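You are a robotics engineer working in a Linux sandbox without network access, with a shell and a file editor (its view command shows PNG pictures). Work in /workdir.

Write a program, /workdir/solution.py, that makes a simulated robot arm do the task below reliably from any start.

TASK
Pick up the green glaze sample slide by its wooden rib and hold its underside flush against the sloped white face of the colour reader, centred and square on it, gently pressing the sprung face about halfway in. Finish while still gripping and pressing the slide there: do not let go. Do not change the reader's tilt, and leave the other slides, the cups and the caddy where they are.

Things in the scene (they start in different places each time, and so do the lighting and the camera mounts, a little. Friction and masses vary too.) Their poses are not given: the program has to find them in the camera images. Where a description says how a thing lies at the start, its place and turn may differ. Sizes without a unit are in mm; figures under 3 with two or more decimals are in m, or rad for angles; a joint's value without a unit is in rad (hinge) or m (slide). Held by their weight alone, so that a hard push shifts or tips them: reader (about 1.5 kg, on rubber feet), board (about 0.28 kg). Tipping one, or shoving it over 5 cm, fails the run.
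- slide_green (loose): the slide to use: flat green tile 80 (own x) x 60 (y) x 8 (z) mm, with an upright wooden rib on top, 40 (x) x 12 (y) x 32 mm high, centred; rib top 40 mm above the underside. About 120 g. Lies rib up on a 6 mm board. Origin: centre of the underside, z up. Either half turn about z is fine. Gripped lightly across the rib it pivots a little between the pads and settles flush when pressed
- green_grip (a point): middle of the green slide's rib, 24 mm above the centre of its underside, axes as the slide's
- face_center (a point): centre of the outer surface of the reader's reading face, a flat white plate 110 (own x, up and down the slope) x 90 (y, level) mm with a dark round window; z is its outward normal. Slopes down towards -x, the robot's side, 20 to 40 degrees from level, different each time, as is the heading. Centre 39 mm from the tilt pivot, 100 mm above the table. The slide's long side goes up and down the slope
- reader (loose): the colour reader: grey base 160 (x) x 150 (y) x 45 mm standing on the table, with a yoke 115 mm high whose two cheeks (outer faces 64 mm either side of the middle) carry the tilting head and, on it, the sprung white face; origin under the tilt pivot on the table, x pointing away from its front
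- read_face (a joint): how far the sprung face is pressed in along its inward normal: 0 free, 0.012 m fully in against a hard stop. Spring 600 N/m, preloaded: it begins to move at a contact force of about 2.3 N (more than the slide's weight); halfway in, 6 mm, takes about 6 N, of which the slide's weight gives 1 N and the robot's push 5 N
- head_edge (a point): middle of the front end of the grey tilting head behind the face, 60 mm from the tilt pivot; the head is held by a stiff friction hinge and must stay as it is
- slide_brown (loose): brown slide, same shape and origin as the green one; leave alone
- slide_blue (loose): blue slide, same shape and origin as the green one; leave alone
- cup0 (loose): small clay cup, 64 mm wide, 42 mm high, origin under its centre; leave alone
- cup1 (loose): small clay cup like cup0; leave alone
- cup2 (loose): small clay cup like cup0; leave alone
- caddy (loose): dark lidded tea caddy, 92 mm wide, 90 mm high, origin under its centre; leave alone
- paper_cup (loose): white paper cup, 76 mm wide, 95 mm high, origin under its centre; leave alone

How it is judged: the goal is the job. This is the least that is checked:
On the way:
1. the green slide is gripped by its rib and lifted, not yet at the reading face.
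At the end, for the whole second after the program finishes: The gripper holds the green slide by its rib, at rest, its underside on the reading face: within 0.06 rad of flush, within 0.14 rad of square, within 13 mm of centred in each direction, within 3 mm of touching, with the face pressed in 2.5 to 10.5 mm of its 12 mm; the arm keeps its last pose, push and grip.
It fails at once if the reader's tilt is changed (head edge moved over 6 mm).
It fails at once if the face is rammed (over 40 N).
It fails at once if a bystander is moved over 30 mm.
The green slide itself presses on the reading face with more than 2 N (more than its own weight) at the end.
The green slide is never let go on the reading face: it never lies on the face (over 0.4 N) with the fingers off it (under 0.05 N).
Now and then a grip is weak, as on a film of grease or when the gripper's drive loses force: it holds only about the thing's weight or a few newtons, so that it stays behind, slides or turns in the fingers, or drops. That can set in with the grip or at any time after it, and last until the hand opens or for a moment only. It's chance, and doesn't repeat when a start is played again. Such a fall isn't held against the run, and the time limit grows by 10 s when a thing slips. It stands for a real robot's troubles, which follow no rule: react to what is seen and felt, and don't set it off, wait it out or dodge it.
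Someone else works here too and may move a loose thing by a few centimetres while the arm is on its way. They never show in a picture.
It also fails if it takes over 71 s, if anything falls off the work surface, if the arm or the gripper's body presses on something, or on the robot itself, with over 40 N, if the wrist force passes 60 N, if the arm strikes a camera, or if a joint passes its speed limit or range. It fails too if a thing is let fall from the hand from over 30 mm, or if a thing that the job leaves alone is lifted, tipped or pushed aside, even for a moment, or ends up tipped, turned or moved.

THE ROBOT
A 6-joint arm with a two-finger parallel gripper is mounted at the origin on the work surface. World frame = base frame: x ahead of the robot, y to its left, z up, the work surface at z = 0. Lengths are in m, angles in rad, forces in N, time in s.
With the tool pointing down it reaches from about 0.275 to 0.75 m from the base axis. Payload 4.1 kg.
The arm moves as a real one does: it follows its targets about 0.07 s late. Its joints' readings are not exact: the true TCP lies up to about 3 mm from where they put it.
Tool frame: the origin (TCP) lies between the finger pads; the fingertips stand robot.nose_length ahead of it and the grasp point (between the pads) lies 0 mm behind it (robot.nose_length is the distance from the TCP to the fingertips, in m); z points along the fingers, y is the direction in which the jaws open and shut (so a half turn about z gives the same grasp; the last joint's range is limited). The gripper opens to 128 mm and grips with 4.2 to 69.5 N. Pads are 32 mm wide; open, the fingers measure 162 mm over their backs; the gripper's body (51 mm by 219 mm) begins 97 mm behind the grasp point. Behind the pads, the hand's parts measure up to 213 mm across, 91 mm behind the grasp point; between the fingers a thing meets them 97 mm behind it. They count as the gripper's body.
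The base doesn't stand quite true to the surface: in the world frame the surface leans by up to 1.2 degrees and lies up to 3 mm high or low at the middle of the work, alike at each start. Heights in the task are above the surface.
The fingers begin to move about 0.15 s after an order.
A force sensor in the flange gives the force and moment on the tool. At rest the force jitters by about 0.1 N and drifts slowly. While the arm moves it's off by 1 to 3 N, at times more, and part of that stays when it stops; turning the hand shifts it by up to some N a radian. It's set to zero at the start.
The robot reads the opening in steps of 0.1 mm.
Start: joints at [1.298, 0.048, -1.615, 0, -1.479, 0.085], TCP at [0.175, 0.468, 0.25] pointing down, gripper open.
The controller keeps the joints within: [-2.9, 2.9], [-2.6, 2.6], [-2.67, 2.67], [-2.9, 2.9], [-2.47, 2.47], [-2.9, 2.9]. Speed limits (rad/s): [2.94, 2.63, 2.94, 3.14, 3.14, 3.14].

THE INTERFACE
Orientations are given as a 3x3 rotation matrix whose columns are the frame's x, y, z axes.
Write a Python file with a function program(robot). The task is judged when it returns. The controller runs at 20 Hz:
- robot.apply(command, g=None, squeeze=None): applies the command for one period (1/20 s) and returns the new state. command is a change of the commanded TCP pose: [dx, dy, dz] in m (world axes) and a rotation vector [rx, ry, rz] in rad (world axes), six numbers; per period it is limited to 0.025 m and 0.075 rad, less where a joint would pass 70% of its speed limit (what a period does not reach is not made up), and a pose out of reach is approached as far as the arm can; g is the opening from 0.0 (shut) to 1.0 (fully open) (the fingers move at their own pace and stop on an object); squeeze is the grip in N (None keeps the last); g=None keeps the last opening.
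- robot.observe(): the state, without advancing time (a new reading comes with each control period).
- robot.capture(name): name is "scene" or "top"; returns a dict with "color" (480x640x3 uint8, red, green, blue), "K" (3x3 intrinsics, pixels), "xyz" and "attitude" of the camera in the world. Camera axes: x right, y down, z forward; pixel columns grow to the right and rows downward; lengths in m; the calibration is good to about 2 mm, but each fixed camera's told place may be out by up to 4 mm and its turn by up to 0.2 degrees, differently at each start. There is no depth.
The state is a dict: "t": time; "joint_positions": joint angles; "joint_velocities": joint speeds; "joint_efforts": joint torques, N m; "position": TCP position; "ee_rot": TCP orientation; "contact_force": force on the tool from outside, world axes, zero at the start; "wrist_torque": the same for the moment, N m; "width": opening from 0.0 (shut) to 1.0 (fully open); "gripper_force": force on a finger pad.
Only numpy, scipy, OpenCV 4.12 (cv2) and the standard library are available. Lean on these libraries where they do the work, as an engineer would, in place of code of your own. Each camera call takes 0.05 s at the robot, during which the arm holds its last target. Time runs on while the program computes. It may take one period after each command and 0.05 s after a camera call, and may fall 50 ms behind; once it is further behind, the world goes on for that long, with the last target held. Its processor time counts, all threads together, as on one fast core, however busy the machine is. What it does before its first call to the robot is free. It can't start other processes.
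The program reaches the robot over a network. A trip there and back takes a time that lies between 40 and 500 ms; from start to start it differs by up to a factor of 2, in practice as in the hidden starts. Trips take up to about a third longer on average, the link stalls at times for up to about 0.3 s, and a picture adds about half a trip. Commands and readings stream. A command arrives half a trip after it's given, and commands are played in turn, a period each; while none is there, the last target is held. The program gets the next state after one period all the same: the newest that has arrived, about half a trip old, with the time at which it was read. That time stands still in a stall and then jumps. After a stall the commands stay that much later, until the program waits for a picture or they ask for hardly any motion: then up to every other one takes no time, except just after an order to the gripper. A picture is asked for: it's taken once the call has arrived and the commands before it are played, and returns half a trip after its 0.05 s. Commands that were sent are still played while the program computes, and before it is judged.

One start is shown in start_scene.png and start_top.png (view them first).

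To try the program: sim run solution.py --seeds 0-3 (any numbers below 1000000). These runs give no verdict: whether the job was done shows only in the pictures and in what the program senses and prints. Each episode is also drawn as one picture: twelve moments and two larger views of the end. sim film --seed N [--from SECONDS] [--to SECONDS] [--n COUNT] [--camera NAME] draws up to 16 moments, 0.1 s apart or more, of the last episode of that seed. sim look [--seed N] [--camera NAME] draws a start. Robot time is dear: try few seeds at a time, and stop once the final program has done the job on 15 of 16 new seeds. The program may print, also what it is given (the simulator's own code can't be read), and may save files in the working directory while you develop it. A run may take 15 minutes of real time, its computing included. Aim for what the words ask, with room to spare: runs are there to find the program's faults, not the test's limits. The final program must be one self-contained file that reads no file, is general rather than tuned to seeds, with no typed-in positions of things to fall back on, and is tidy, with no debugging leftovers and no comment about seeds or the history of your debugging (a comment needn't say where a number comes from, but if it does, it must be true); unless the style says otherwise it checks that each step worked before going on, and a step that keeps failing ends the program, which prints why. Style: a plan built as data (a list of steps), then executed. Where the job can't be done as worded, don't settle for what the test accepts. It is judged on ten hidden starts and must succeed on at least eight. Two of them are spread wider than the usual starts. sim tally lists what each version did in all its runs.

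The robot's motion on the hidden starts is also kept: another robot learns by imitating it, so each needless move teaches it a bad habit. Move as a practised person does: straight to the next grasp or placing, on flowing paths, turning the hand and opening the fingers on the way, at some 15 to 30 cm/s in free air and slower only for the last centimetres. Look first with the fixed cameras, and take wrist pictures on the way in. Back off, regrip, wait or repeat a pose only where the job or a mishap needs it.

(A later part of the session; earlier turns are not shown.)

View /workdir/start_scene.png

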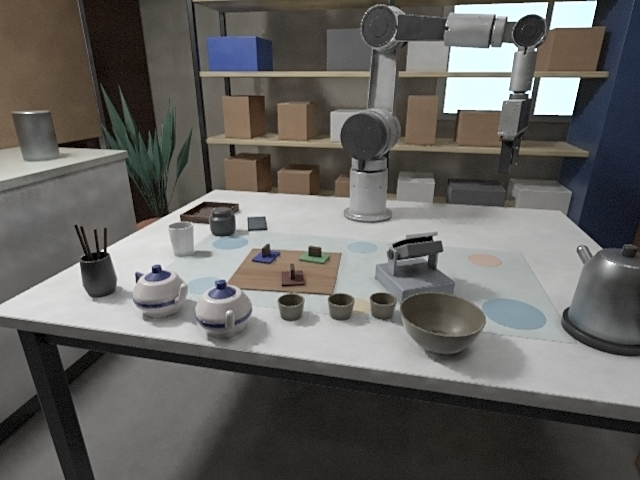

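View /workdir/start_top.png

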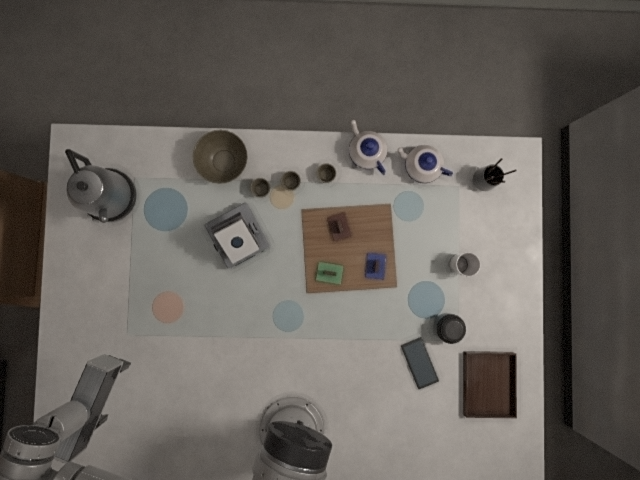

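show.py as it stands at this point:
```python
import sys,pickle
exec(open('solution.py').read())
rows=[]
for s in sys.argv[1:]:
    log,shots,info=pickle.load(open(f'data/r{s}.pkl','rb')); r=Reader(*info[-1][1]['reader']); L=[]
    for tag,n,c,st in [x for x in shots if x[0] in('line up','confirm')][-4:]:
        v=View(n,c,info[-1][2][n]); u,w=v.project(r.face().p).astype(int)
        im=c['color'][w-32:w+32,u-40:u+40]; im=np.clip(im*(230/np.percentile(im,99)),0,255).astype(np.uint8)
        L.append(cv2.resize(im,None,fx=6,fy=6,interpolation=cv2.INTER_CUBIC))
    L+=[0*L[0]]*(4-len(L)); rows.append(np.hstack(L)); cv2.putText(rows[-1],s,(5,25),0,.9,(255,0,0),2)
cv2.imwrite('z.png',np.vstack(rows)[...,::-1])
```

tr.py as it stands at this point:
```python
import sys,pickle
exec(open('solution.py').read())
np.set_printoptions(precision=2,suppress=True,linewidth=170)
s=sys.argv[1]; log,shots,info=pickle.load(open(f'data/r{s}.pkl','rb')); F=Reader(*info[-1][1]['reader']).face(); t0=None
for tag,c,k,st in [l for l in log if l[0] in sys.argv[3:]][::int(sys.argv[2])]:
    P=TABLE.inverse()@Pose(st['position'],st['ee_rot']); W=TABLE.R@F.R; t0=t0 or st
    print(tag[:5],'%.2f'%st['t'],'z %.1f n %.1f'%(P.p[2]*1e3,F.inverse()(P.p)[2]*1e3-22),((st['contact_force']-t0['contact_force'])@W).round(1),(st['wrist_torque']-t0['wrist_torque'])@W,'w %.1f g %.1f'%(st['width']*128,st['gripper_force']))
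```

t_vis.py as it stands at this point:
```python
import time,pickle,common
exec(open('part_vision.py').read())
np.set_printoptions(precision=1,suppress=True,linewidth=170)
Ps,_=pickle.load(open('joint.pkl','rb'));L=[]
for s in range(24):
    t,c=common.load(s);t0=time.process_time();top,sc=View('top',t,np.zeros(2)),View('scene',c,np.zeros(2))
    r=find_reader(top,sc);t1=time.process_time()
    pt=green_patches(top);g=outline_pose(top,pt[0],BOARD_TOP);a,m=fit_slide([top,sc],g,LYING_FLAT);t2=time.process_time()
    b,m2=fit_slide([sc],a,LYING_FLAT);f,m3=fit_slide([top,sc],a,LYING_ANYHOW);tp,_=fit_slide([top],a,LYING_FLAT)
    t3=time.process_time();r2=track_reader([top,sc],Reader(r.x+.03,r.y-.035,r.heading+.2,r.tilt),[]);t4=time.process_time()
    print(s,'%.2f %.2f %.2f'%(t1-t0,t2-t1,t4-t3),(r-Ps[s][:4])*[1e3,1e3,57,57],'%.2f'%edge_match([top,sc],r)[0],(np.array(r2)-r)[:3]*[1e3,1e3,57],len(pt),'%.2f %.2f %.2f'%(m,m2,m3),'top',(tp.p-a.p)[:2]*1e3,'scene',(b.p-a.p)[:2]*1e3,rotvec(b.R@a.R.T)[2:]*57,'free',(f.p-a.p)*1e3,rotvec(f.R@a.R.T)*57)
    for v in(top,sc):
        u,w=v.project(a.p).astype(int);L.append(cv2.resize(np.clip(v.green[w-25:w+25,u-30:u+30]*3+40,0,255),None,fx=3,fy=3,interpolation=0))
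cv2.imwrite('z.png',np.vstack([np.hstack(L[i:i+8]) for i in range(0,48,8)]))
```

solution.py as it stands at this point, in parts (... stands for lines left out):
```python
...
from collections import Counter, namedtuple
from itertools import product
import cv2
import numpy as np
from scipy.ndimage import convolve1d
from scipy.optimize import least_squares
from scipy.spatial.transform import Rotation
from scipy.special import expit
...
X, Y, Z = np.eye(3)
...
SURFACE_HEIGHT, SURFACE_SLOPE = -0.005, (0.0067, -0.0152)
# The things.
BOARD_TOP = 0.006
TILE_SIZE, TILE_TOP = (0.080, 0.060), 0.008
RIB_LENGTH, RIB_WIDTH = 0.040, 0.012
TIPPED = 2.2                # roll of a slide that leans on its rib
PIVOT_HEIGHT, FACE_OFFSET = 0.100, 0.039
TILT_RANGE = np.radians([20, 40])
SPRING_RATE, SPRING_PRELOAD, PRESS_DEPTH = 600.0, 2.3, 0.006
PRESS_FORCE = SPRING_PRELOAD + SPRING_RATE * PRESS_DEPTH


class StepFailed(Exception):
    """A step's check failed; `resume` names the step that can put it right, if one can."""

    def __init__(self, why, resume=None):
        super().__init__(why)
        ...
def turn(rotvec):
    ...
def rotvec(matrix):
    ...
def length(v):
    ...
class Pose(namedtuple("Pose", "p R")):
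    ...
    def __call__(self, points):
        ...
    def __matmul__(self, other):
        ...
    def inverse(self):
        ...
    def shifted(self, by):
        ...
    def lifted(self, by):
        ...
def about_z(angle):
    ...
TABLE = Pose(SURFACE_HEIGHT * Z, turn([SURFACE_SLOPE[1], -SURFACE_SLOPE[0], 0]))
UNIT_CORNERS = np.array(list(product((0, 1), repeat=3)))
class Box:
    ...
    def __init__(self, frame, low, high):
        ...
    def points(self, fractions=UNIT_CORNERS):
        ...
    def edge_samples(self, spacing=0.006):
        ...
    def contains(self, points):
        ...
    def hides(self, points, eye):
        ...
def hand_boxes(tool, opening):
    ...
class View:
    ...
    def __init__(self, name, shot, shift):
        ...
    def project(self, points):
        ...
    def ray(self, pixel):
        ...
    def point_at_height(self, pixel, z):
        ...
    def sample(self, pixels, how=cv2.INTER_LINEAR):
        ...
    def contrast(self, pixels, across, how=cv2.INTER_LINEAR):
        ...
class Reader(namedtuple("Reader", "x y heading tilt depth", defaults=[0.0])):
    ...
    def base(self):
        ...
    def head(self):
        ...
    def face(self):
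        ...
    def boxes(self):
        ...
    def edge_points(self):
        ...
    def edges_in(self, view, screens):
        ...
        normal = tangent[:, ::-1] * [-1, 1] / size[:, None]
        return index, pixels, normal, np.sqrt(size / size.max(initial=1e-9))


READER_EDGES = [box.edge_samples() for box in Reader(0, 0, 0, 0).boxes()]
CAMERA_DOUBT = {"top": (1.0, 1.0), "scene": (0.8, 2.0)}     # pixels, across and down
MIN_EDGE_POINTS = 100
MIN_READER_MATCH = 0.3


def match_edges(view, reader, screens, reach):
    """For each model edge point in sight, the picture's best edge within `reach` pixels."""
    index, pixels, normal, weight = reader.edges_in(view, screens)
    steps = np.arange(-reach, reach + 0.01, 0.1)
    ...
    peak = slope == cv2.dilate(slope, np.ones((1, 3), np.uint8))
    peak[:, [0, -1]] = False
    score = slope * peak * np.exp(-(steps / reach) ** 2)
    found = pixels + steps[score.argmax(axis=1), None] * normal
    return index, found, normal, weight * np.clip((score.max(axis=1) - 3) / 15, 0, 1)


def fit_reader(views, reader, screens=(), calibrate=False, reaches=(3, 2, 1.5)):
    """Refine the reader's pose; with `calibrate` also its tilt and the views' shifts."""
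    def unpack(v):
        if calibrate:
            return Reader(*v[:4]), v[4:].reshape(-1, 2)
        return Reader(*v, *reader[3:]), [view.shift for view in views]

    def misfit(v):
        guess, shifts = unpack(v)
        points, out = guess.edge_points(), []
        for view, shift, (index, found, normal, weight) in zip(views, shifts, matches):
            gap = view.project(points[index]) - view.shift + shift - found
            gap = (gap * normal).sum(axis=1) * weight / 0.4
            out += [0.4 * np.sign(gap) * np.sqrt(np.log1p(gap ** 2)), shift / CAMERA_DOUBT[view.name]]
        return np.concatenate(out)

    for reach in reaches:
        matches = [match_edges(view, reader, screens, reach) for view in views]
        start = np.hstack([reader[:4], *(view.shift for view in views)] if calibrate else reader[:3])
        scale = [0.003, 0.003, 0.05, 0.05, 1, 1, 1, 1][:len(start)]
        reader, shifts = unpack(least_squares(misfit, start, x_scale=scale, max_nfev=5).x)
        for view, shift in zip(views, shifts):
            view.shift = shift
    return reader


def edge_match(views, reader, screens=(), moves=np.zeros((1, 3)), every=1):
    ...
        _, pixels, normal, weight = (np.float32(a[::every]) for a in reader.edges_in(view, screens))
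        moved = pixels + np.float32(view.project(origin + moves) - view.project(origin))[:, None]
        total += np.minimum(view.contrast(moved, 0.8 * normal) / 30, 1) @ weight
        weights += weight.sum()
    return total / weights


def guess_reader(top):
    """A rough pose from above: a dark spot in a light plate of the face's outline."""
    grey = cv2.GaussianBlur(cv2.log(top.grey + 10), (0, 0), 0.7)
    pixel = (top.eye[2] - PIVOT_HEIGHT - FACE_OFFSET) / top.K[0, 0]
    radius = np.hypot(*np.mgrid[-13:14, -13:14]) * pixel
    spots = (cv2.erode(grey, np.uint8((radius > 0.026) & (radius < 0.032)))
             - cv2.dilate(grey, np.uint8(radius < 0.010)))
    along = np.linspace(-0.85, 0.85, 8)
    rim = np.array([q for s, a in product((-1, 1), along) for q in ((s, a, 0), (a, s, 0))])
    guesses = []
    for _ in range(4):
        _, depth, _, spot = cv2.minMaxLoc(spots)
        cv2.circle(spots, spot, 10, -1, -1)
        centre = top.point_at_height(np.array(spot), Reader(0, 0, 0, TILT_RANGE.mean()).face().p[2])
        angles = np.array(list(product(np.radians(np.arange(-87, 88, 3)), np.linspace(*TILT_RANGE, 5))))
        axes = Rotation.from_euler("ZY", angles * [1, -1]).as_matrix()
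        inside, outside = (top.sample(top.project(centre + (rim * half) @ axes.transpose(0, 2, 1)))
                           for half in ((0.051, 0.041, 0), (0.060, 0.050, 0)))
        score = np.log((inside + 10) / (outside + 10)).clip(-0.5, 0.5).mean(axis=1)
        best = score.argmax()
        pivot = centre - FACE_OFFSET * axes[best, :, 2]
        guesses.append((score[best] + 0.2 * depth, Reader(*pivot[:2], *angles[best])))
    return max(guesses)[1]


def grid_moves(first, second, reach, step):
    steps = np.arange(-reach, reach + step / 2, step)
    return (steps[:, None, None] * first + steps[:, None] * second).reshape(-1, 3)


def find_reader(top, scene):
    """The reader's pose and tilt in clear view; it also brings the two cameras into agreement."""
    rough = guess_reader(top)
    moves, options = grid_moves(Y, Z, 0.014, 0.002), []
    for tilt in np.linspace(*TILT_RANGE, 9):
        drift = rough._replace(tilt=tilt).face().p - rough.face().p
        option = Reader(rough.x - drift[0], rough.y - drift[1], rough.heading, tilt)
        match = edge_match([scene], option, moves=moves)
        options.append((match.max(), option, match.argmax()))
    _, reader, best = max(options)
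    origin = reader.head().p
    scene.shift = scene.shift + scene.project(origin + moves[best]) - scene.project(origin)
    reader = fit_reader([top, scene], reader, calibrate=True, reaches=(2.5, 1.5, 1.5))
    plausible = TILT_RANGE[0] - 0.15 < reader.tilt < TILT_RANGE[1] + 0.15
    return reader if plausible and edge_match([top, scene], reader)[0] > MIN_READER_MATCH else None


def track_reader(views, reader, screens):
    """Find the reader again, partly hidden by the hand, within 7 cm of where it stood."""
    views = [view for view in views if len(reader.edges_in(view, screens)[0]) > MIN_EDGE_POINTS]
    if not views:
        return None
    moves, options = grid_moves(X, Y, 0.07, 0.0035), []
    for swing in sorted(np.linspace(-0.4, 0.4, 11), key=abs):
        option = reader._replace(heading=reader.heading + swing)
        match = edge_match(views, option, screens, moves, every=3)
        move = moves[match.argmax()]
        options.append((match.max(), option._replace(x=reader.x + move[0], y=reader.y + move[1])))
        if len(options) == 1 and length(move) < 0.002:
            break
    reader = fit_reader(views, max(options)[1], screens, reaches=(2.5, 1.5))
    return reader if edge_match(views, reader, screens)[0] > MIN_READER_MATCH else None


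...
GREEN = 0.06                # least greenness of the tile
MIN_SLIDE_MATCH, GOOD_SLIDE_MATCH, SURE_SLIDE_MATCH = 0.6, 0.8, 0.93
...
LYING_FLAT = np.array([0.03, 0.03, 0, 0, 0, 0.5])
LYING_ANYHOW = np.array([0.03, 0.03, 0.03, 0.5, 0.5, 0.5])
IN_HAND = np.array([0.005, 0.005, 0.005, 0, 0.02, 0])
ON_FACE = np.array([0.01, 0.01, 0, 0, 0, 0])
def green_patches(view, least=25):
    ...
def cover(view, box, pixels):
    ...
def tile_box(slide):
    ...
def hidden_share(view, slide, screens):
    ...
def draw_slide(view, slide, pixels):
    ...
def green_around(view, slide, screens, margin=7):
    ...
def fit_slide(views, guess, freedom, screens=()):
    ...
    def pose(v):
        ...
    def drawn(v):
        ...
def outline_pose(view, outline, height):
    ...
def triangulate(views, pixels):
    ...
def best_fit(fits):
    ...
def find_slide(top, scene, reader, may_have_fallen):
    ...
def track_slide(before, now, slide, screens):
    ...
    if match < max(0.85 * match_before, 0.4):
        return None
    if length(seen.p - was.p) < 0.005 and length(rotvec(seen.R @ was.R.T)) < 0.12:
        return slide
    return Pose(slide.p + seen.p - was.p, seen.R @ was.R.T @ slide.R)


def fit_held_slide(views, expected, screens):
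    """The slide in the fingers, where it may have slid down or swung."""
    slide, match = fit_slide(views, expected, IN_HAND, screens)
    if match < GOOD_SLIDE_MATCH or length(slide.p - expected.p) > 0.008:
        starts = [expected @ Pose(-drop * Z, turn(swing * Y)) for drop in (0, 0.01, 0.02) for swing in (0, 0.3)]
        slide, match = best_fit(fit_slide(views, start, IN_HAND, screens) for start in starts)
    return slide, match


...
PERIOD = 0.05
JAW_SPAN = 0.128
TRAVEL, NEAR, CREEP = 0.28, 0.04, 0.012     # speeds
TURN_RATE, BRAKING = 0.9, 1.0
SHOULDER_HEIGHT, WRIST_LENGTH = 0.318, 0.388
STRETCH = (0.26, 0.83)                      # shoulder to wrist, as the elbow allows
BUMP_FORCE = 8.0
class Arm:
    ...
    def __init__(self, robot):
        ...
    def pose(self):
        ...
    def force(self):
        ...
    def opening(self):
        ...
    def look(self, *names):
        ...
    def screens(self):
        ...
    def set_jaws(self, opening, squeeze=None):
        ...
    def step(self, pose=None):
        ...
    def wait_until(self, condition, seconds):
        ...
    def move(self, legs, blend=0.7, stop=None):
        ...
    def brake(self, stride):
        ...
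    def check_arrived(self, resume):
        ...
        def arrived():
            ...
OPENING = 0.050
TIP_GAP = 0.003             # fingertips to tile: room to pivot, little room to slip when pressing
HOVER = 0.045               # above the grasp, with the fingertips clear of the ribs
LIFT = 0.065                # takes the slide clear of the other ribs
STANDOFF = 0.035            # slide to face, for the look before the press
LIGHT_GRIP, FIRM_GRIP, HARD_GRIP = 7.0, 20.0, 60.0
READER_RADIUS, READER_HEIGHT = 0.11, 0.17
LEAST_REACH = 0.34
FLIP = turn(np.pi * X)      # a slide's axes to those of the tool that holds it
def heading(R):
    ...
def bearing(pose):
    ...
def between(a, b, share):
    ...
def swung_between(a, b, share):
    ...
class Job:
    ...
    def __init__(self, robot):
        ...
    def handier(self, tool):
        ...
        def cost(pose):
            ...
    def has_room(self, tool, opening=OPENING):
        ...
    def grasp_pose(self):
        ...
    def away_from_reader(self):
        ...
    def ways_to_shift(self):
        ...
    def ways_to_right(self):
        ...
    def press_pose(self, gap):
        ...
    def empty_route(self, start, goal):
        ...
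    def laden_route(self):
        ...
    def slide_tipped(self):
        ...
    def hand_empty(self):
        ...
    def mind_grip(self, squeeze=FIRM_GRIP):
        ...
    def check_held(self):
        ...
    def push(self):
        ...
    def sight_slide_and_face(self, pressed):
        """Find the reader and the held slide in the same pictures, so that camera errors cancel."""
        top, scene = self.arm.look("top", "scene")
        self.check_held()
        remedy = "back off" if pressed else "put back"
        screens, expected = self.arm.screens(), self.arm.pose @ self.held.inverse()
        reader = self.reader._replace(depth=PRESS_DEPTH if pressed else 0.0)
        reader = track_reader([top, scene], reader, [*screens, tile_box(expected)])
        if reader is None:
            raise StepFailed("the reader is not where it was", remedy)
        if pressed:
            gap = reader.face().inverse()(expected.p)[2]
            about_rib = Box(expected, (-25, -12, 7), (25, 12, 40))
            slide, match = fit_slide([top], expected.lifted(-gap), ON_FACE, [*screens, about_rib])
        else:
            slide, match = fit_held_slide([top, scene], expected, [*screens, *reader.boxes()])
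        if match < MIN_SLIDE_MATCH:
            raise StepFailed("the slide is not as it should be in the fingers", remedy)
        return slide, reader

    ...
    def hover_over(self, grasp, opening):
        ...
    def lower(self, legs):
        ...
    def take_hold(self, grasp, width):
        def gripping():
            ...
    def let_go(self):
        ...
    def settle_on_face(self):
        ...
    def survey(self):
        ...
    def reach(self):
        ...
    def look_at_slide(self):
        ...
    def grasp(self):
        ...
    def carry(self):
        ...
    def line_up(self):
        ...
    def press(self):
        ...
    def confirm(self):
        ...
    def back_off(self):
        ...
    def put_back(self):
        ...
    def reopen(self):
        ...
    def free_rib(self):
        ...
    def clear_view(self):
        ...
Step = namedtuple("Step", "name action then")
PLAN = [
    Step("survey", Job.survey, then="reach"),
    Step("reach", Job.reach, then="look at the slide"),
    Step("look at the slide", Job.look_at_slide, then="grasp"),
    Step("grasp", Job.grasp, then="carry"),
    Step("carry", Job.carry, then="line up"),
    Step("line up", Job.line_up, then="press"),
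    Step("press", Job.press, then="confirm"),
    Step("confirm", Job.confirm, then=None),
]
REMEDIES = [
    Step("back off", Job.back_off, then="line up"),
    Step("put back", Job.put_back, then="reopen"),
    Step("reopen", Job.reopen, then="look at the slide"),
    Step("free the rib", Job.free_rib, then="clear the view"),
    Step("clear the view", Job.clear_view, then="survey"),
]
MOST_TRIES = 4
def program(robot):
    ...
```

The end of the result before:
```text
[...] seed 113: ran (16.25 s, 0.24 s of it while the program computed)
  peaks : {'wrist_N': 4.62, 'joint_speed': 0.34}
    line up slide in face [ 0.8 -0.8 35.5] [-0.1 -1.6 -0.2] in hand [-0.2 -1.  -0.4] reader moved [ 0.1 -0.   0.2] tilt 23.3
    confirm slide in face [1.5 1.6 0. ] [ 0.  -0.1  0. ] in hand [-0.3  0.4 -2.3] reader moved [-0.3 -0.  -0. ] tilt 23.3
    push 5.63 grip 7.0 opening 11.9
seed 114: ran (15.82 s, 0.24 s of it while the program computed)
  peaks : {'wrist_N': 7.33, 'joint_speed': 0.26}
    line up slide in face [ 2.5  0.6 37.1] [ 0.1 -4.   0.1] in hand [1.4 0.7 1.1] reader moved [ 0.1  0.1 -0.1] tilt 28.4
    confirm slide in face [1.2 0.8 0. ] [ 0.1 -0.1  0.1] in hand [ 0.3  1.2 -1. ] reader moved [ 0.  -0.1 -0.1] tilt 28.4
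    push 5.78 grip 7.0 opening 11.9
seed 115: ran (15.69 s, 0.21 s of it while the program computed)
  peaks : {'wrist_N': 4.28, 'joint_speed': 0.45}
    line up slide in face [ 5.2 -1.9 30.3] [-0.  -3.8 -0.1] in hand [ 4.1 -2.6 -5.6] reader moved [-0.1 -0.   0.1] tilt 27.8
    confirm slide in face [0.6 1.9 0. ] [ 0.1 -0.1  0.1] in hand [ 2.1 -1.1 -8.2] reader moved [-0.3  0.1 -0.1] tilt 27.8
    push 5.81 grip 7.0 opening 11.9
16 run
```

```bash
cd /workdir; python3 show.py 103 109 111 107; python3 tr.py 111 5 carry press confirm after | tail -22; python3 tr.py 107 3 press confirm after | tail -9
cat > t_rd.py <<'E'
import sys,pickle,common,time
exec(open('solution.py').read())
np.set_printoptions(precision=3,suppress=True,linewidth=170)
def first(s):
    if s<24: t,c=common.load(s)
    else: t,c=[x[2] for x in pickle.load(open(f'data/r{s}.pkl','rb'))[1][:2]]
    return t,c,View('top',t,np.zeros(2)),View('scene',c,np.zeros(2))
if __name__=='__main__':
    t,c,top,sc=first(103); g=guess_reader(top); r=find_reader(top,sc); print(np.array(g),np.array(r),top.shift,sc.shift,edge_match([top],r),edge_match([sc],r));L=[]
    for cam,v in((t,top),(c,sc)):
        u,w=v.project(r.head().p).astype(int); im=cv2.resize(cam['color'][w-55:w+55,u-70:u+70],None,fx=6,fy=6,interpolation=2)
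        for q in (r.edges_in(v,[])[1]-[u-70,w-55]+.5)*6: cv2.circle(im,tuple(q.astype(int)),1,(255,0,0),-1)
        L.append(im)
    cv2.imwrite('z2.png',np.hstack(L)[...,::-1])
E
python3 t_rd.py
```

View /workdir/z.png

View /workdir/z2.png

```text
carry 8.58 z 200.8 n 77.7 [-2.9 -2.7 -5.3] [-0.19  0.28  0.11] w 11.9 g 20.0
carry 8.82 z 215.6 n 78.8 [-1.9 -3.2 -5. ] [-0.2   0.41  0.13] w 11.9 g 20.0
carry 9.08 z 210.8 n 66.7 [-2.5 -0.5 -5. ] [-0.16  0.6   0.15] w 11.9 g 20.0
carry 9.32 z 198.5 n 50.6 [-2.9 -1.8 -3.6] [-0.19  0.67  0.16] w 11.9 g 20.0
press 10.57 z 185.0 n 36.1 [-3.2 -1.9 -4.7] [-0.28  0.67  0.17] w 11.9 g 20.0
press 10.84 z 184.9 n 35.7 [-2.8 -2.1 -4.1] [-0.29  0.65  0.18] w 11.9 g 20.0
press 11.09 z 177.1 n 26.9 [-3.  -2.4 -4.4] [-0.28  0.65  0.18] w 11.9 g 20.0
press 11.34 z 168.1 n 16.4 [-2.9 -2.  -4.5] [-0.28  0.64  0.19] w 11.9 g 20.0
press 11.59 z 163.3 n 10.8 [-2.7 -2.2 -4.3] [-0.29  0.64  0.18] w 11.9 g 20.0
press 11.84 z 162.2 n 9.0 [-3.  -1.9 -4.2] [-0.29  0.64  0.17] w 11.9 g 20.0
press 12.09 z 158.8 n 5.4 [-3.2 -2.1 -4.5] [-0.29  0.66  0.18] w 11.9 g 20.0
press 12.34 z 156.3 n 2.5 [-2.8 -1.7 -4.4] [-0.28  0.66  0.18] w 11.9 g 20.0
press 12.59 z 153.7 n -0.5 [-3.9 -1.5 -1.6] [-0.25  0.68  0.19] w 11.9 g 20.0
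press 12.84 z 151.3 n -3.3 [-4.1 -2.   0.2] [-0.3   0.77  0.18] w 11.9 g 7.0
press 13.08 z 150.1 n -4.6 [-2.5 -1.7 -1.5] [-0.34  0.5   0.16] w 11.9 g 3.1
press 13.32 z 150.2 n -4.7 [-2.5 -1.8 -1.7] [-0.31  0.55  0.18] w 11.9 g 2.3
press 13.58 z 147.8 n -7.3 [-1.6 -2.2 -0.2] [-0.35  0.42  0.18] w 11.9 g 2.6
press 13.83 z 146.3 n -8.9 [-2.4 -2.1  0.4] [-0.39  0.53  0.18] w 11.9 g 2.5
press 14.07 z 146.2 n -9.2 [-2.2 -1.9  1. ] [-0.36  0.47  0.18] w 11.9 g 2.4
press 14.33 z 145.5 n -9.9 [-2.2 -2.2  1.1] [-0.39  0.41  0.18] w 12.0 g 2.5
confi 15.48 z 145.5 n -9.9 [-2.2 -2.3  1.3] [-0.38  0.46  0.18] w 12.0 g 2.5
after 15.74 z 145.5 n -9.9 [-2.1 -2.4  1.2] [-0.39  0.46  0.17] w 12.0 g 2.5
press 13.00 z 151.1 n 5.1 [-0.2  0.   0.5] [-0.02  0.01  0.01] w 11.9 g 20.0
press 13.16 z 149.8 n 3.4 [-0.   0.3  0.4] [-0.03  0.03 -0.02] w 11.9 g 20.0
press 13.31 z 148.6 n 1.7 [-0.5 -0.   3.9] [-0.11  0.04 -0.03] w 11.9 g 20.0
press 13.45 z 147.3 n -0.0 [-0.2 -0.2  5.3] [-0.13 -0.03 -0.  ] w 11.9 g 20.0
press 13.61 z 145.9 n -1.7 [0.6 0.7 5.6] [ 0.02 -0.25  0.  ] w 11.9 g 7.0
press 13.76 z 145.8 n -1.8 [0.4 0.1 5.8] [-0.05 -0.15  0.03] w 11.9 g 7.0
press 13.91 z 145.9 n -1.7 [-1.1 -0.4  5.6] [-0.11  0.17  0.02] w 11.9 g 7.0
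after 15.09 z 145.8 n -1.9 [0.9 0.2 5.8] [-0.06 -0.28  0.01] w 11.9 g 7.0
after 15.24 z 145.8 n -2.0 [1.2 0.1 5.7] [-0.06 -0.3   0.01] w 11.9 g 7.0
[ 0.478  0.215 -1.518  0.436  0.   ] [ 0.483  0.22  -1.539  0.327  0.   ] [0.414 0.699] [0.137 4.575] [0.39] [0.416]
```

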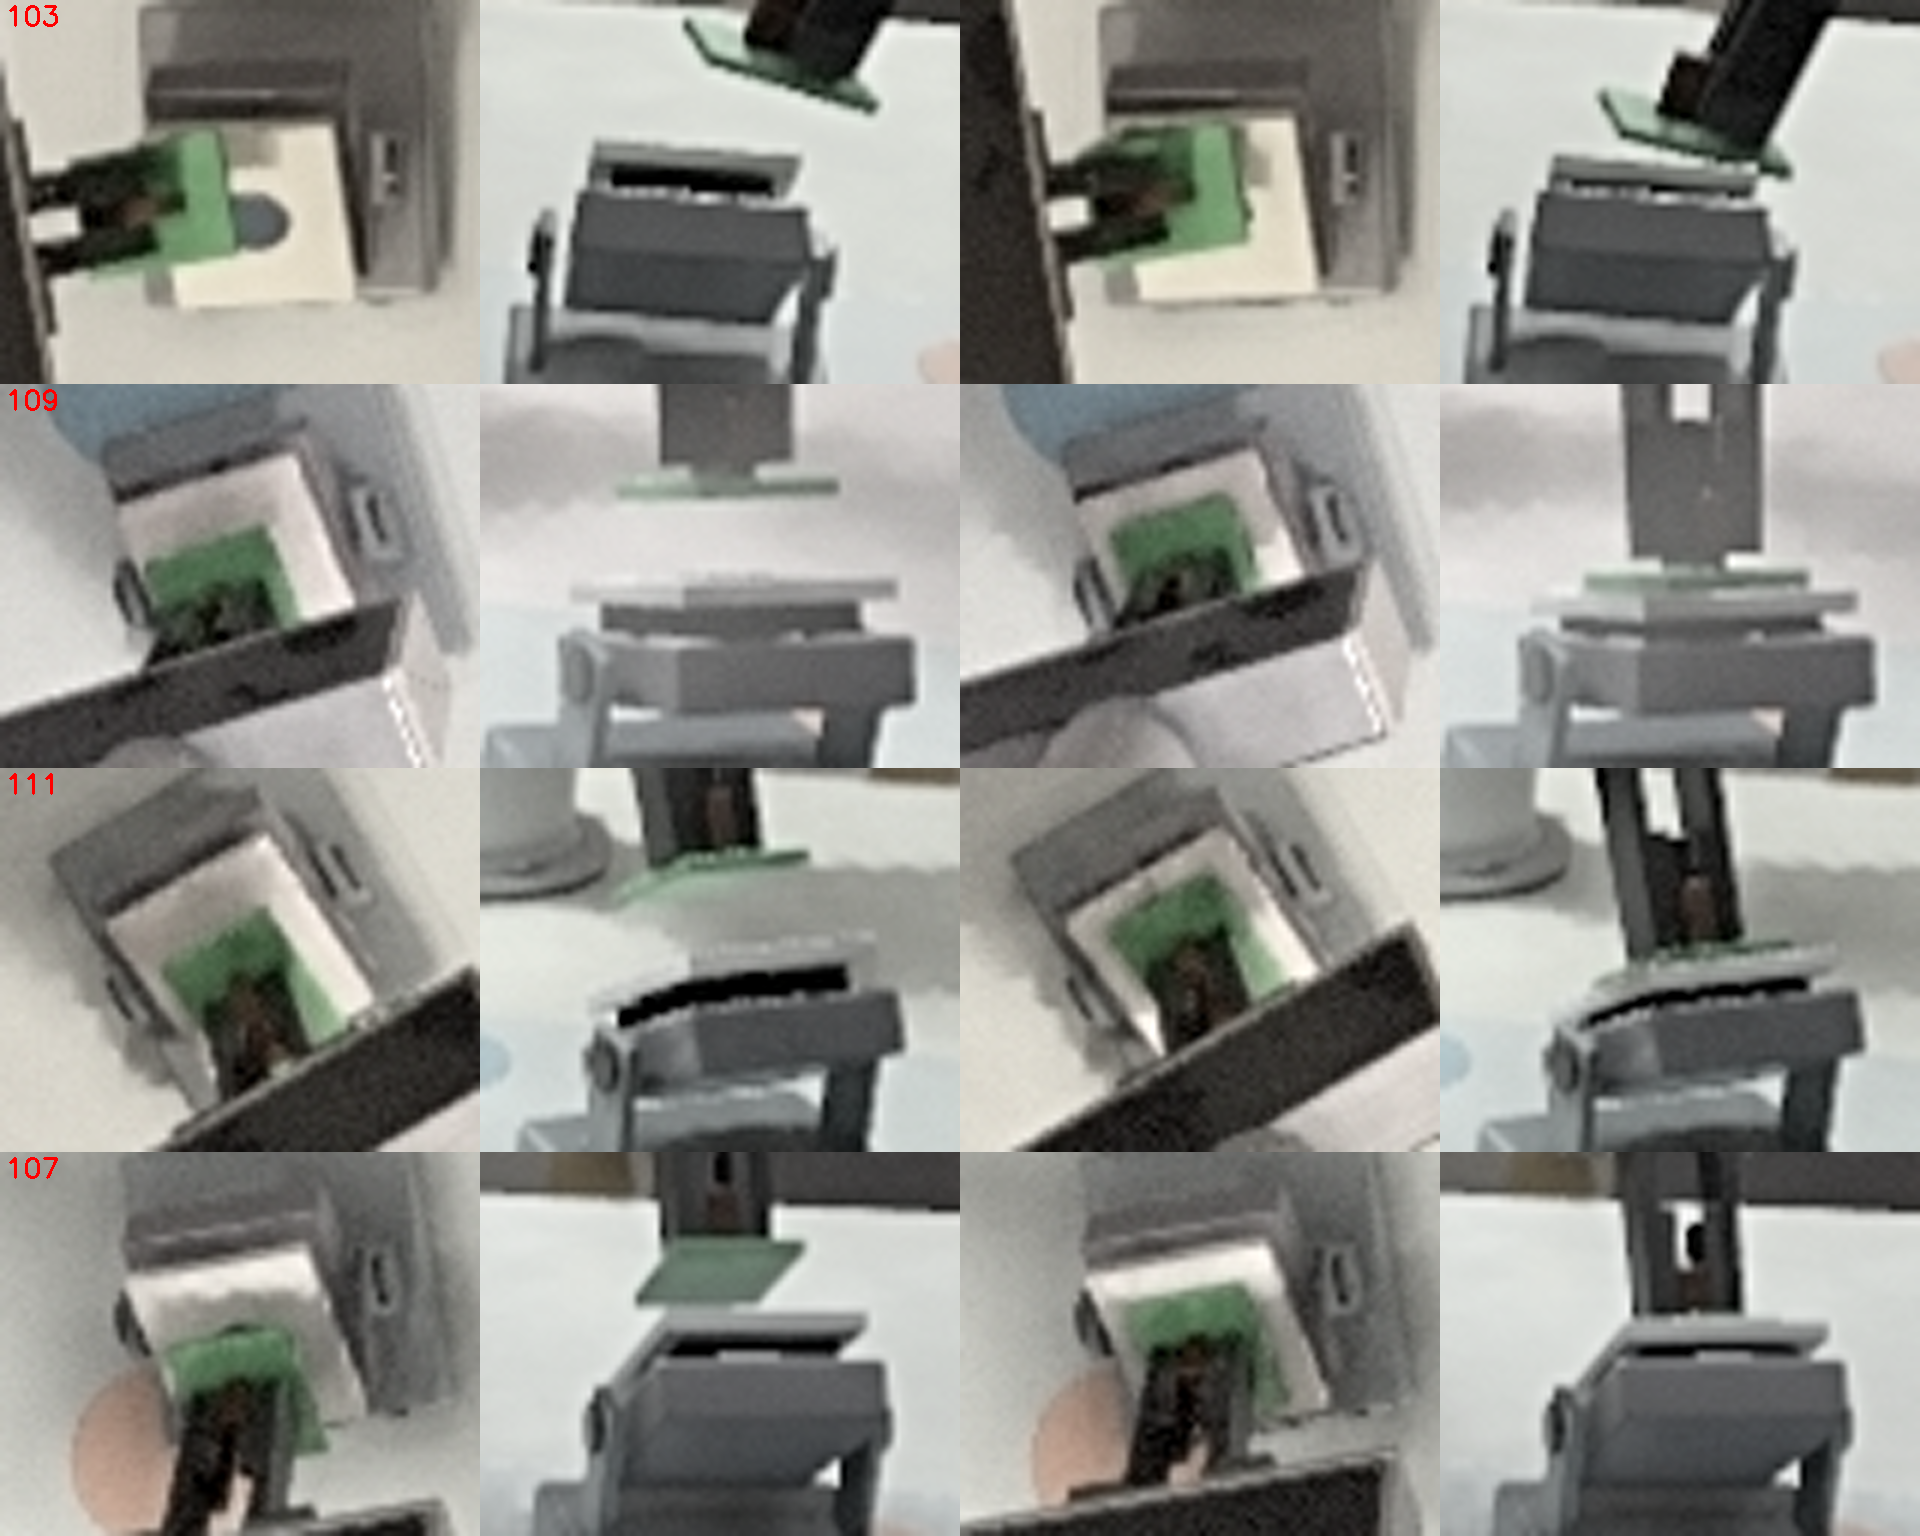

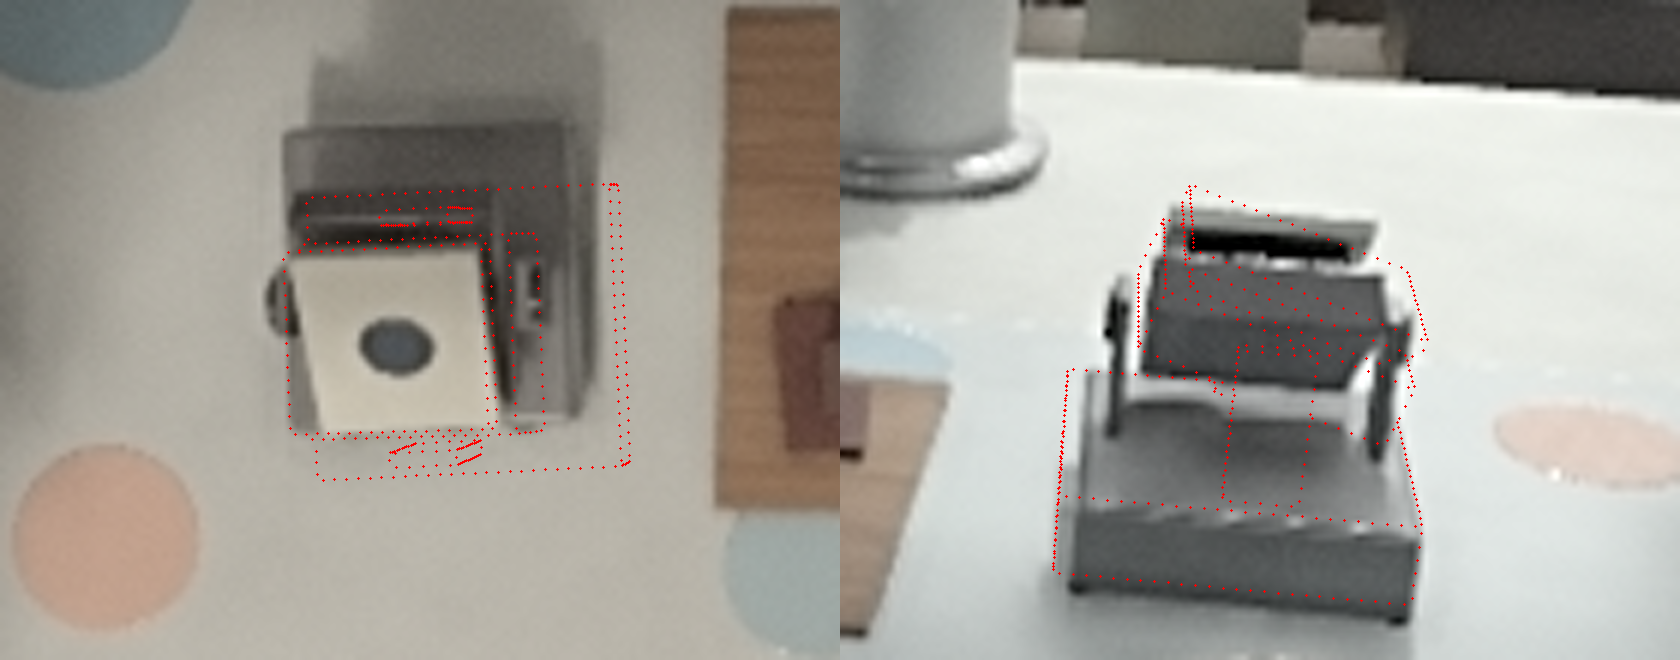

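```bash
cd /workdir; python3 - <<'E'
def rep(s,a,b):
    assert s.count(a)==1,(s.count(a),a); return s.replace(a,b)
s=open('part_vision.py').read()
s=rep(s,'''def guess_reader(top):
    """A rough pose from above: a dark spot in a light plate of the face's outline."""''','''def guess_readers(top):
    """Rough poses from above, likeliest first: a dark spot in a light plate of the face's outline."""''')
a=s.index("        best = score.argmax()");b=s.index("def grid_moves")
s=s[:a]+'''        for _ in range(2):      # a steep face looks square, so the next quarter turn is a rival
            best = score.argmax()
            pivot = centre - FACE_OFFSET * axes[best, :, 2]
            guesses.append((score[best] + 0.2 * depth, Reader(*pivot[:2], *angles[best])))
            score[np.abs(angles[:, 0] - angles[best, 0]) < np.pi / 4] = -1
    return [reader for _, reader in sorted(guesses, reverse=True)]


'''+s[b:]
a=s.index("def find_reader");b=s.index("def track_reader")
s=s[:a]+'''def distinctness(views, reader, screens=()):
    """How much better the model matches here than a little way off, whatever the lighting."""
    match = edge_match(views, reader, screens, 0.008 * np.array(list(product((0, -1, 1), repeat=3))))
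    return match[0] / (match[1:].mean() + 1e-6)


def sharpen_guess(top, scene, rough):
    """(match, reader, shift of the scene view) for the tilt that suits a rough pose best."""
    moves, options = grid_moves(Y, Z, 0.014, 0.002), []
    for tilt in np.linspace(*TILT_RANGE, 9):
        drift = rough._replace(tilt=tilt).face().p - rough.face().p
        reader = Reader(rough.x - drift[0], rough.y - drift[1], rough.heading, tilt)
        match = edge_match([scene], reader, moves=moves)
        options.append((match.max(), reader, match.argmax()))
    match, reader, best = max(options)
    origin = reader.head().p
    return (match + edge_match([top], reader)[0], reader,
            scene.shift + scene.project(origin + moves[best]) - scene.project(origin))


def find_reader(top, scene):
    """The reader's pose and tilt in clear view; it also brings the two cameras into agreement."""
    guesses, shifts = guess_readers(top), (top.shift, scene.shift)
    for batch in (guesses[:2], guesses[2:]):
        _, reader, scene.shift = max((sharpen_guess(top, scene, rough) for rough in batch), key=lambda g: g[0])
        reader = fit_reader([top, scene], reader, calibrate=True, reaches=(2.5, 1.5, 1.5))
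        if abs(reader.tilt - TILT_RANGE.mean()) < 0.3 and distinctness([top, scene], reader) > MIN_DISTINCTNESS:
            return reader
        top.shift, scene.shift = shifts
    return None


'''+s[b:]
s=rep(s,"edge_match(views, reader, screens)[0] > MIN_READER_MATCH","distinctness(views, reader, screens) > MIN_DISTINCTNESS")
s=rep(s,"MIN_READER_MATCH = 0.3","MIN_DISTINCTNESS = 1.35")
s=rep(s,"screens=(), calibrate=False, reaches=(3, 2, 1.5)):","reaches, screens=(), calibrate=False):")
s=rep(s,"reader, calibrate=True, reaches=(2.5, 1.5, 1.5))","reader, (2.5, 1.5, 1.5), calibrate=True)")
s=rep(s,"screens, reaches=(2.5, 1.5))","(2.5, 1.5), screens)")
s=s.replace("ON_FACE","IN_PLANE")
open('part_vision.py','w').write(s)
s=open('part_motion.py').read().replace("ON_FACE","IN_PLANE")
s=rep(s,'''def fit_held_slide(views, expected, screens):
    """The slide in the fingers, where it may have slid down or swung."""
''','''def fit_held_slide(top, scene, expected, screens):
    """The slide in the fingers, where it may have slid down or swung."""
    columns, rows = green_around(scene, expected, (), margin=12)[0].T
    if scene.is_green[rows, columns].sum() < 40:    # edge on and in glare it shows no colour
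        return fit_slide([top], expected, IN_PLANE, screens)
    views = [top, scene]
''')
s=rep(s,"fit_held_slide([top, scene], ","fit_held_slide(top, scene, ")
open('part_motion.py','w').write(s)
s=open('part_vision.py').read()
s=rep(s,'''SPRING_RATE, SPRING_PRELOAD, PRESS_DEPTH = 600.0, 2.3, 0.006
PRESS_FORCE = SPRING_PRELOAD + SPRING_RATE * PRESS_DEPTH
''','''SPRING_RATE, SPRING_PRELOAD = 600.0, 2.3
PRESS_DEPTH, PRESS_FORCE = 0.006, 6.0
''')
open('part_vision.py','w').write(s)
E
cat part_vision.py part_motion.py > solution.py
cat > t_all.py <<'E'
from t_rd import *
import os
np.set_printoptions(precision=1)
for s in list(range(24))+list(range(100,116)):
    t,c,top,sc=first(s); G=guess_readers(top); m=[sharpen_guess(top,sc,g) for g in G[:2]]; t0=time.process_time(); r=find_reader(top,sc); dt=time.process_time()-t0
    o=[s,'%.2fs'%dt,np.degrees(r[2:4]),'rivals %.2f %.2f'%(m[0][0],m[1][0]),'d %.2f'%distinctness([top,sc],r)]
    _,_,t2,s2=first(s); w=min(m,key=lambda g:g[0]); s2.shift=w[2]; o+=['wrong %.2f'%distinctness([t2,s2],fit_reader([t2,s2],w[1],(2.5,1.5,1.5),calibrate=True))]
    rng=np.random.default_rng(s); V=[View(n,{**k,'color':np.clip(k['color']*.5+rng.normal(0,3,(480,640,1)),0,255)},np.zeros(2)) for n,k in(('top',t),('scene',c))]
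    r2=find_reader(*V); o+=['dim',None if r2 is None else np.degrees(np.subtract(r2,r)[2:4]),'%.1f'%(length(find_slide(*V,r,False).p-find_slide(top,sc,r,False).p)*1e3)]
    if os.path.exists(f'data/r{s}.pkl') and s!=103:
        log,shots,info=pickle.load(open(f'data/r{s}.pkl','rb'))
        for tag in('line up','confirm'):
            sh=[x for x in shots if x[0]==tag][-2:]
            if not sh or sh[-1][3]['width']<.05: continue
            V=[View(n,k,v.shift) for (_,n,k,_),v in zip(sh,(top,sc))]; st=sh[-1][3]; P=TABLE.inverse()@Pose(st['position'],st['ee_rot']); ex=P@Pose(.022*Z,FLIP).inverse(); S=hand_boxes(P,.012)
            q=track_reader(V,r._replace(depth=.006*(tag=='confirm')),S+[tile_box(ex)]); o+=['%.2f'%distinctness(V,q,S+[tile_box(ex)]) if q else None]
            if tag=='line up': a,mm=fit_held_slide(*V,ex,S+r.boxes()); h=ex.inverse()@a; o+=[h.p*1e3,'%.0f m%.2f'%(rotvec(h.R)[1]*57,mm)]
    print(*o)
E
OMP_NUM_THREADS=1 python3 t_all.py
```

```text
0 0.11s [ 1.1 22.9] rivals 1.43 0.76 d 1.61 wrong 1.10 dim [ 0.1 -0.1] 0.2 1.65 [ 1.6 -0.2 -1.2] -3 m0.95 1.56
1 0.12s [ 9.5 28.8] rivals 1.37 0.75 d 1.56 wrong 1.12 dim [-0.1  0. ] 0.4 1.59 [-1.1  2.4  3.1] 1 m0.94 1.53
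2 0.12s [11.9 29.8] rivals 1.25 0.69 d 1.62 wrong 1.13 dim [ 0.  -0.2] 0.3 1.60 [-1.2  0.9 -1. ] -1 m0.94 1.60
3 0.12s [ 0.1 39.6] rivals 1.41 0.74 d 1.65 wrong 1.21 dim [-0.1 -0.1] 0.8 1.58 [ 2.6 -1.   0.6] -1 m0.97 1.55
4 0.14s [24.  39.1] rivals 1.20 0.67 d 1.60 wrong 1.15 dim [ 0.2 -0.4] 0.6 1.63 [ 3.4 -0.1  4.1] 1 m0.95 1.57
5 0.13s [18.9 25. ] rivals 1.29 0.74 d 1.59 wrong 1.10 dim [-0.1  0. ] 0.5 1.64 [-2.1 -0.4  1. ] -1 m0.93 1.52
6 0.13s [21.2 22.2] rivals 1.31 0.66 d 1.64 wrong 1.15 dim [-0.  -0.1] 0.2 1.69 [-2.8 -0.   0. ] 0 m0.96 1.63
7 0.12s [ 5.7 32.6] rivals 1.03 0.62 d 1.80 wrong 1.12 dim [-0.1 -0.6] 0.4 1.77 [-0.2 -0.8  0.4] -2 m0.97 1.70
8 0.13s [31.3 22.4] rivals 1.30 0.67 d 1.64 wrong 1.15 dim [-0.2 -0.2] 0.4 1.70 [-0.7 -1.8 -0.2] -1 m0.89 1.63
9 0.14s [ 9.1 35.4] rivals 1.28 0.66 d 1.58 wrong 1.10 dim [ 0.2 -0.1] 0.3 1.59 [-0.6  0.  -0.3] -1 m0.96 1.53
10 0.12s [29.1 26.5] rivals 1.26 0.65 d 1.69 wrong 1.10 dim [0.3 0. ] 0.5 1.71 [ 3.4 -0.6 -0.3] -1 m0.93 1.51
11 0.13s [ 7.  30.6] rivals 1.17 0.71 d 1.62 wrong 1.23 dim [-0.1 -0. ] 0.4 1.61 [-2.9 -1.2  3.9] -2 m0.96 1.57
12 0.11s [23.1 39.3] rivals 1.25 0.75 d 1.55 wrong 1.28 dim [-0.1 -0.5] 0.3 1.53 [ 2.9 -0.6  1. ] -3 m0.97 1.54
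13 0.13s [26.7 39.7] rivals 1.12 0.70 d 1.68 wrong 1.23 dim [-0.  -0.4] 0.3
14 0.12s [31.  30.5] rivals 1.07 0.58 d 1.74 wrong 1.15 dim [ 0.1 -0.1] 0.4 1.79 [ 0.8  2.4 -4.5] -1 m0.94 1.65
15 0.13s [31.6 29.3] rivals 1.08 0.62 d 1.66 wrong 1.14 dim [-0.  -0.1] 0.3 1.71 [-2.7  1.4 -0.6] 2 m0.95 1.55
16 0.11s [32.9 25.9] rivals 1.35 0.67 d 1.62 wrong 1.14 dim [ 0.1 -0.2] 0.2
17 0.12s [ 5.2 28.6] rivals 1.26 0.78 d 1.59 wrong 1.17 dim [0.1 0.1] 0.4 1.54 [ 0.2  1.5 -3. ] -2 m0.93 1.49
18 0.13s [ 4.1 32.1] rivals 1.39 0.62 d 1.69 wrong 1.18 dim [-0.1 -0.2] 0.5
19 0.12s [ 1.6 20.9] rivals 1.30 0.61 d 1.77 wrong 1.14 dim [0.  0.1] 0.1 1.74 [-3.   2.7 -5.7] -0 m0.95 1.67
20 0.12s [15.8 31.8] rivals 1.32 0.67 d 1.60 wrong 1.15 dim [-0.  0.] 0.7
21 0.12s [15.1 33.1] rivals 1.29 0.61 d 1.70 wrong 1.25 dim [ 0.1 -0.3] 0.3
22 0.11s [ 6.4 20.5] rivals 1.23 0.67 d 1.64 wrong 1.13 dim [ 0.1 -0. ] 0.6
23 0.10s [ 0.3 33. ] rivals 1.19 0.56 d 1.76 wrong 1.13 dim [ 0.1 -0.4] 0.6
100 0.11s [34.5 39.4] rivals 1.26 0.63 d 1.57 wrong 1.13 dim [-0.4 -0.2] 0.3 1.51 [ 1.4 -0.6  2.6] -3 m0.94 1.46
101 0.10s [17.2 27. ] rivals 1.28 0.70 d 1.55 wrong 1.06 dim [ 0.3 -0. ] 0.8 1.61 [ 1.2 -1.1 -0.2] -5 m0.95 1.57
102 0.13s [ 5.  32.1] rivals 1.12 0.60 d 1.68 wrong 1.13 dim [ 0.1 -0.5] 0.1 1.65 [-1.1 -0.6  0.8] -2 m0.97 1.62
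103 0.13s [ 0.9 36.7] rivals 0.77 1.37 d 1.55 wrong 1.13 dim [ 0.1 -0.2] 0.2
104 0.14s [19.3 24.5] rivals 1.26 0.67 d 1.60 wrong 1.14 dim [-0.1 -0.4] 0.7 1.65 [1.1 2.9 2.3] -1 m0.95 1.53
105 0.13s [25.3 31.9] rivals 1.35 0.68 d 1.57 wrong 1.12 dim [ 0.  -0.4] 0.3 1.61 [ 3.  -1.4 -1.3] -3 m0.95 1.53
106 0.13s [ 1.3 25. ] rivals 1.28 0.80 d 1.63 wrong 1.21 dim [ 0.  -0.1] 0.1 1.64 [ 0.6 -2.5 -1. ] -5 m0.94 1.57
107 0.13s [ 9.6 38.4] rivals 1.33 0.62 d 1.65 wrong 1.09 dim [ 0.3 -0.1] 0.5 1.53 [ 1.  -4.1  0.2] 1 m0.96 1.49
108 0.12s [20.6 21.7] rivals 1.22 0.68 d 1.62 wrong 1.15 dim [ 0.1 -0.2] 0.4 1.68 [0.2 0.5 0.1] -2 m0.94 1.58
109 0.13s [18.4 22.2] rivals 1.25 0.59 d 1.70 wrong 1.16 dim [ 0.1 -0.4] 0.6 1.81 [-5.8  1.2 -0. ] 0 m0.97 1.69
110 0.12s [29.  36.5] rivals 1.13 0.58 d 1.69 wrong 1.14 dim [ 0.1 -0.8] 0.7 1.72 [-3.3  3.6  3.8] -2 m0.95 1.64
111 0.14s [29.3 29.6] rivals 1.34 0.70 d 1.54 wrong 1.18 dim [0. 0.] 0.3 1.57 [ 0.6 -1.9  1.9] -6 m0.94 1.53
112 0.13s [11.4 23.8] rivals 1.19 0.71 d 1.59 wrong 1.18 dim [-0.1 -0.7] 1.2 1.64 [-1.6  0.6 -0.4] -1 m0.94 1.55
113 0.13s [29.1 23.3] rivals 1.29 0.70 d 1.61 wrong 1.09 dim [0.  0.2] 0.2 1.65 [-0.2 -1.  -0.4] -1 m0.93 1.50
114 0.14s [29.3 28.4] rivals 1.35 0.75 d 1.56 wrong 1.17 dim [-0.  -0.2] 0.1 1.58 [1.4 0.7 1.1] -4 m0.94 1.53
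115 0.12s [ 7.5 27.8] rivals 1.07 0.47 d 1.74 wrong 1.16 dim [ 0.  -0.4] 0.8 1.71 [ 4.1 -2.6 -5.6] -4 m0.95 1.62
```

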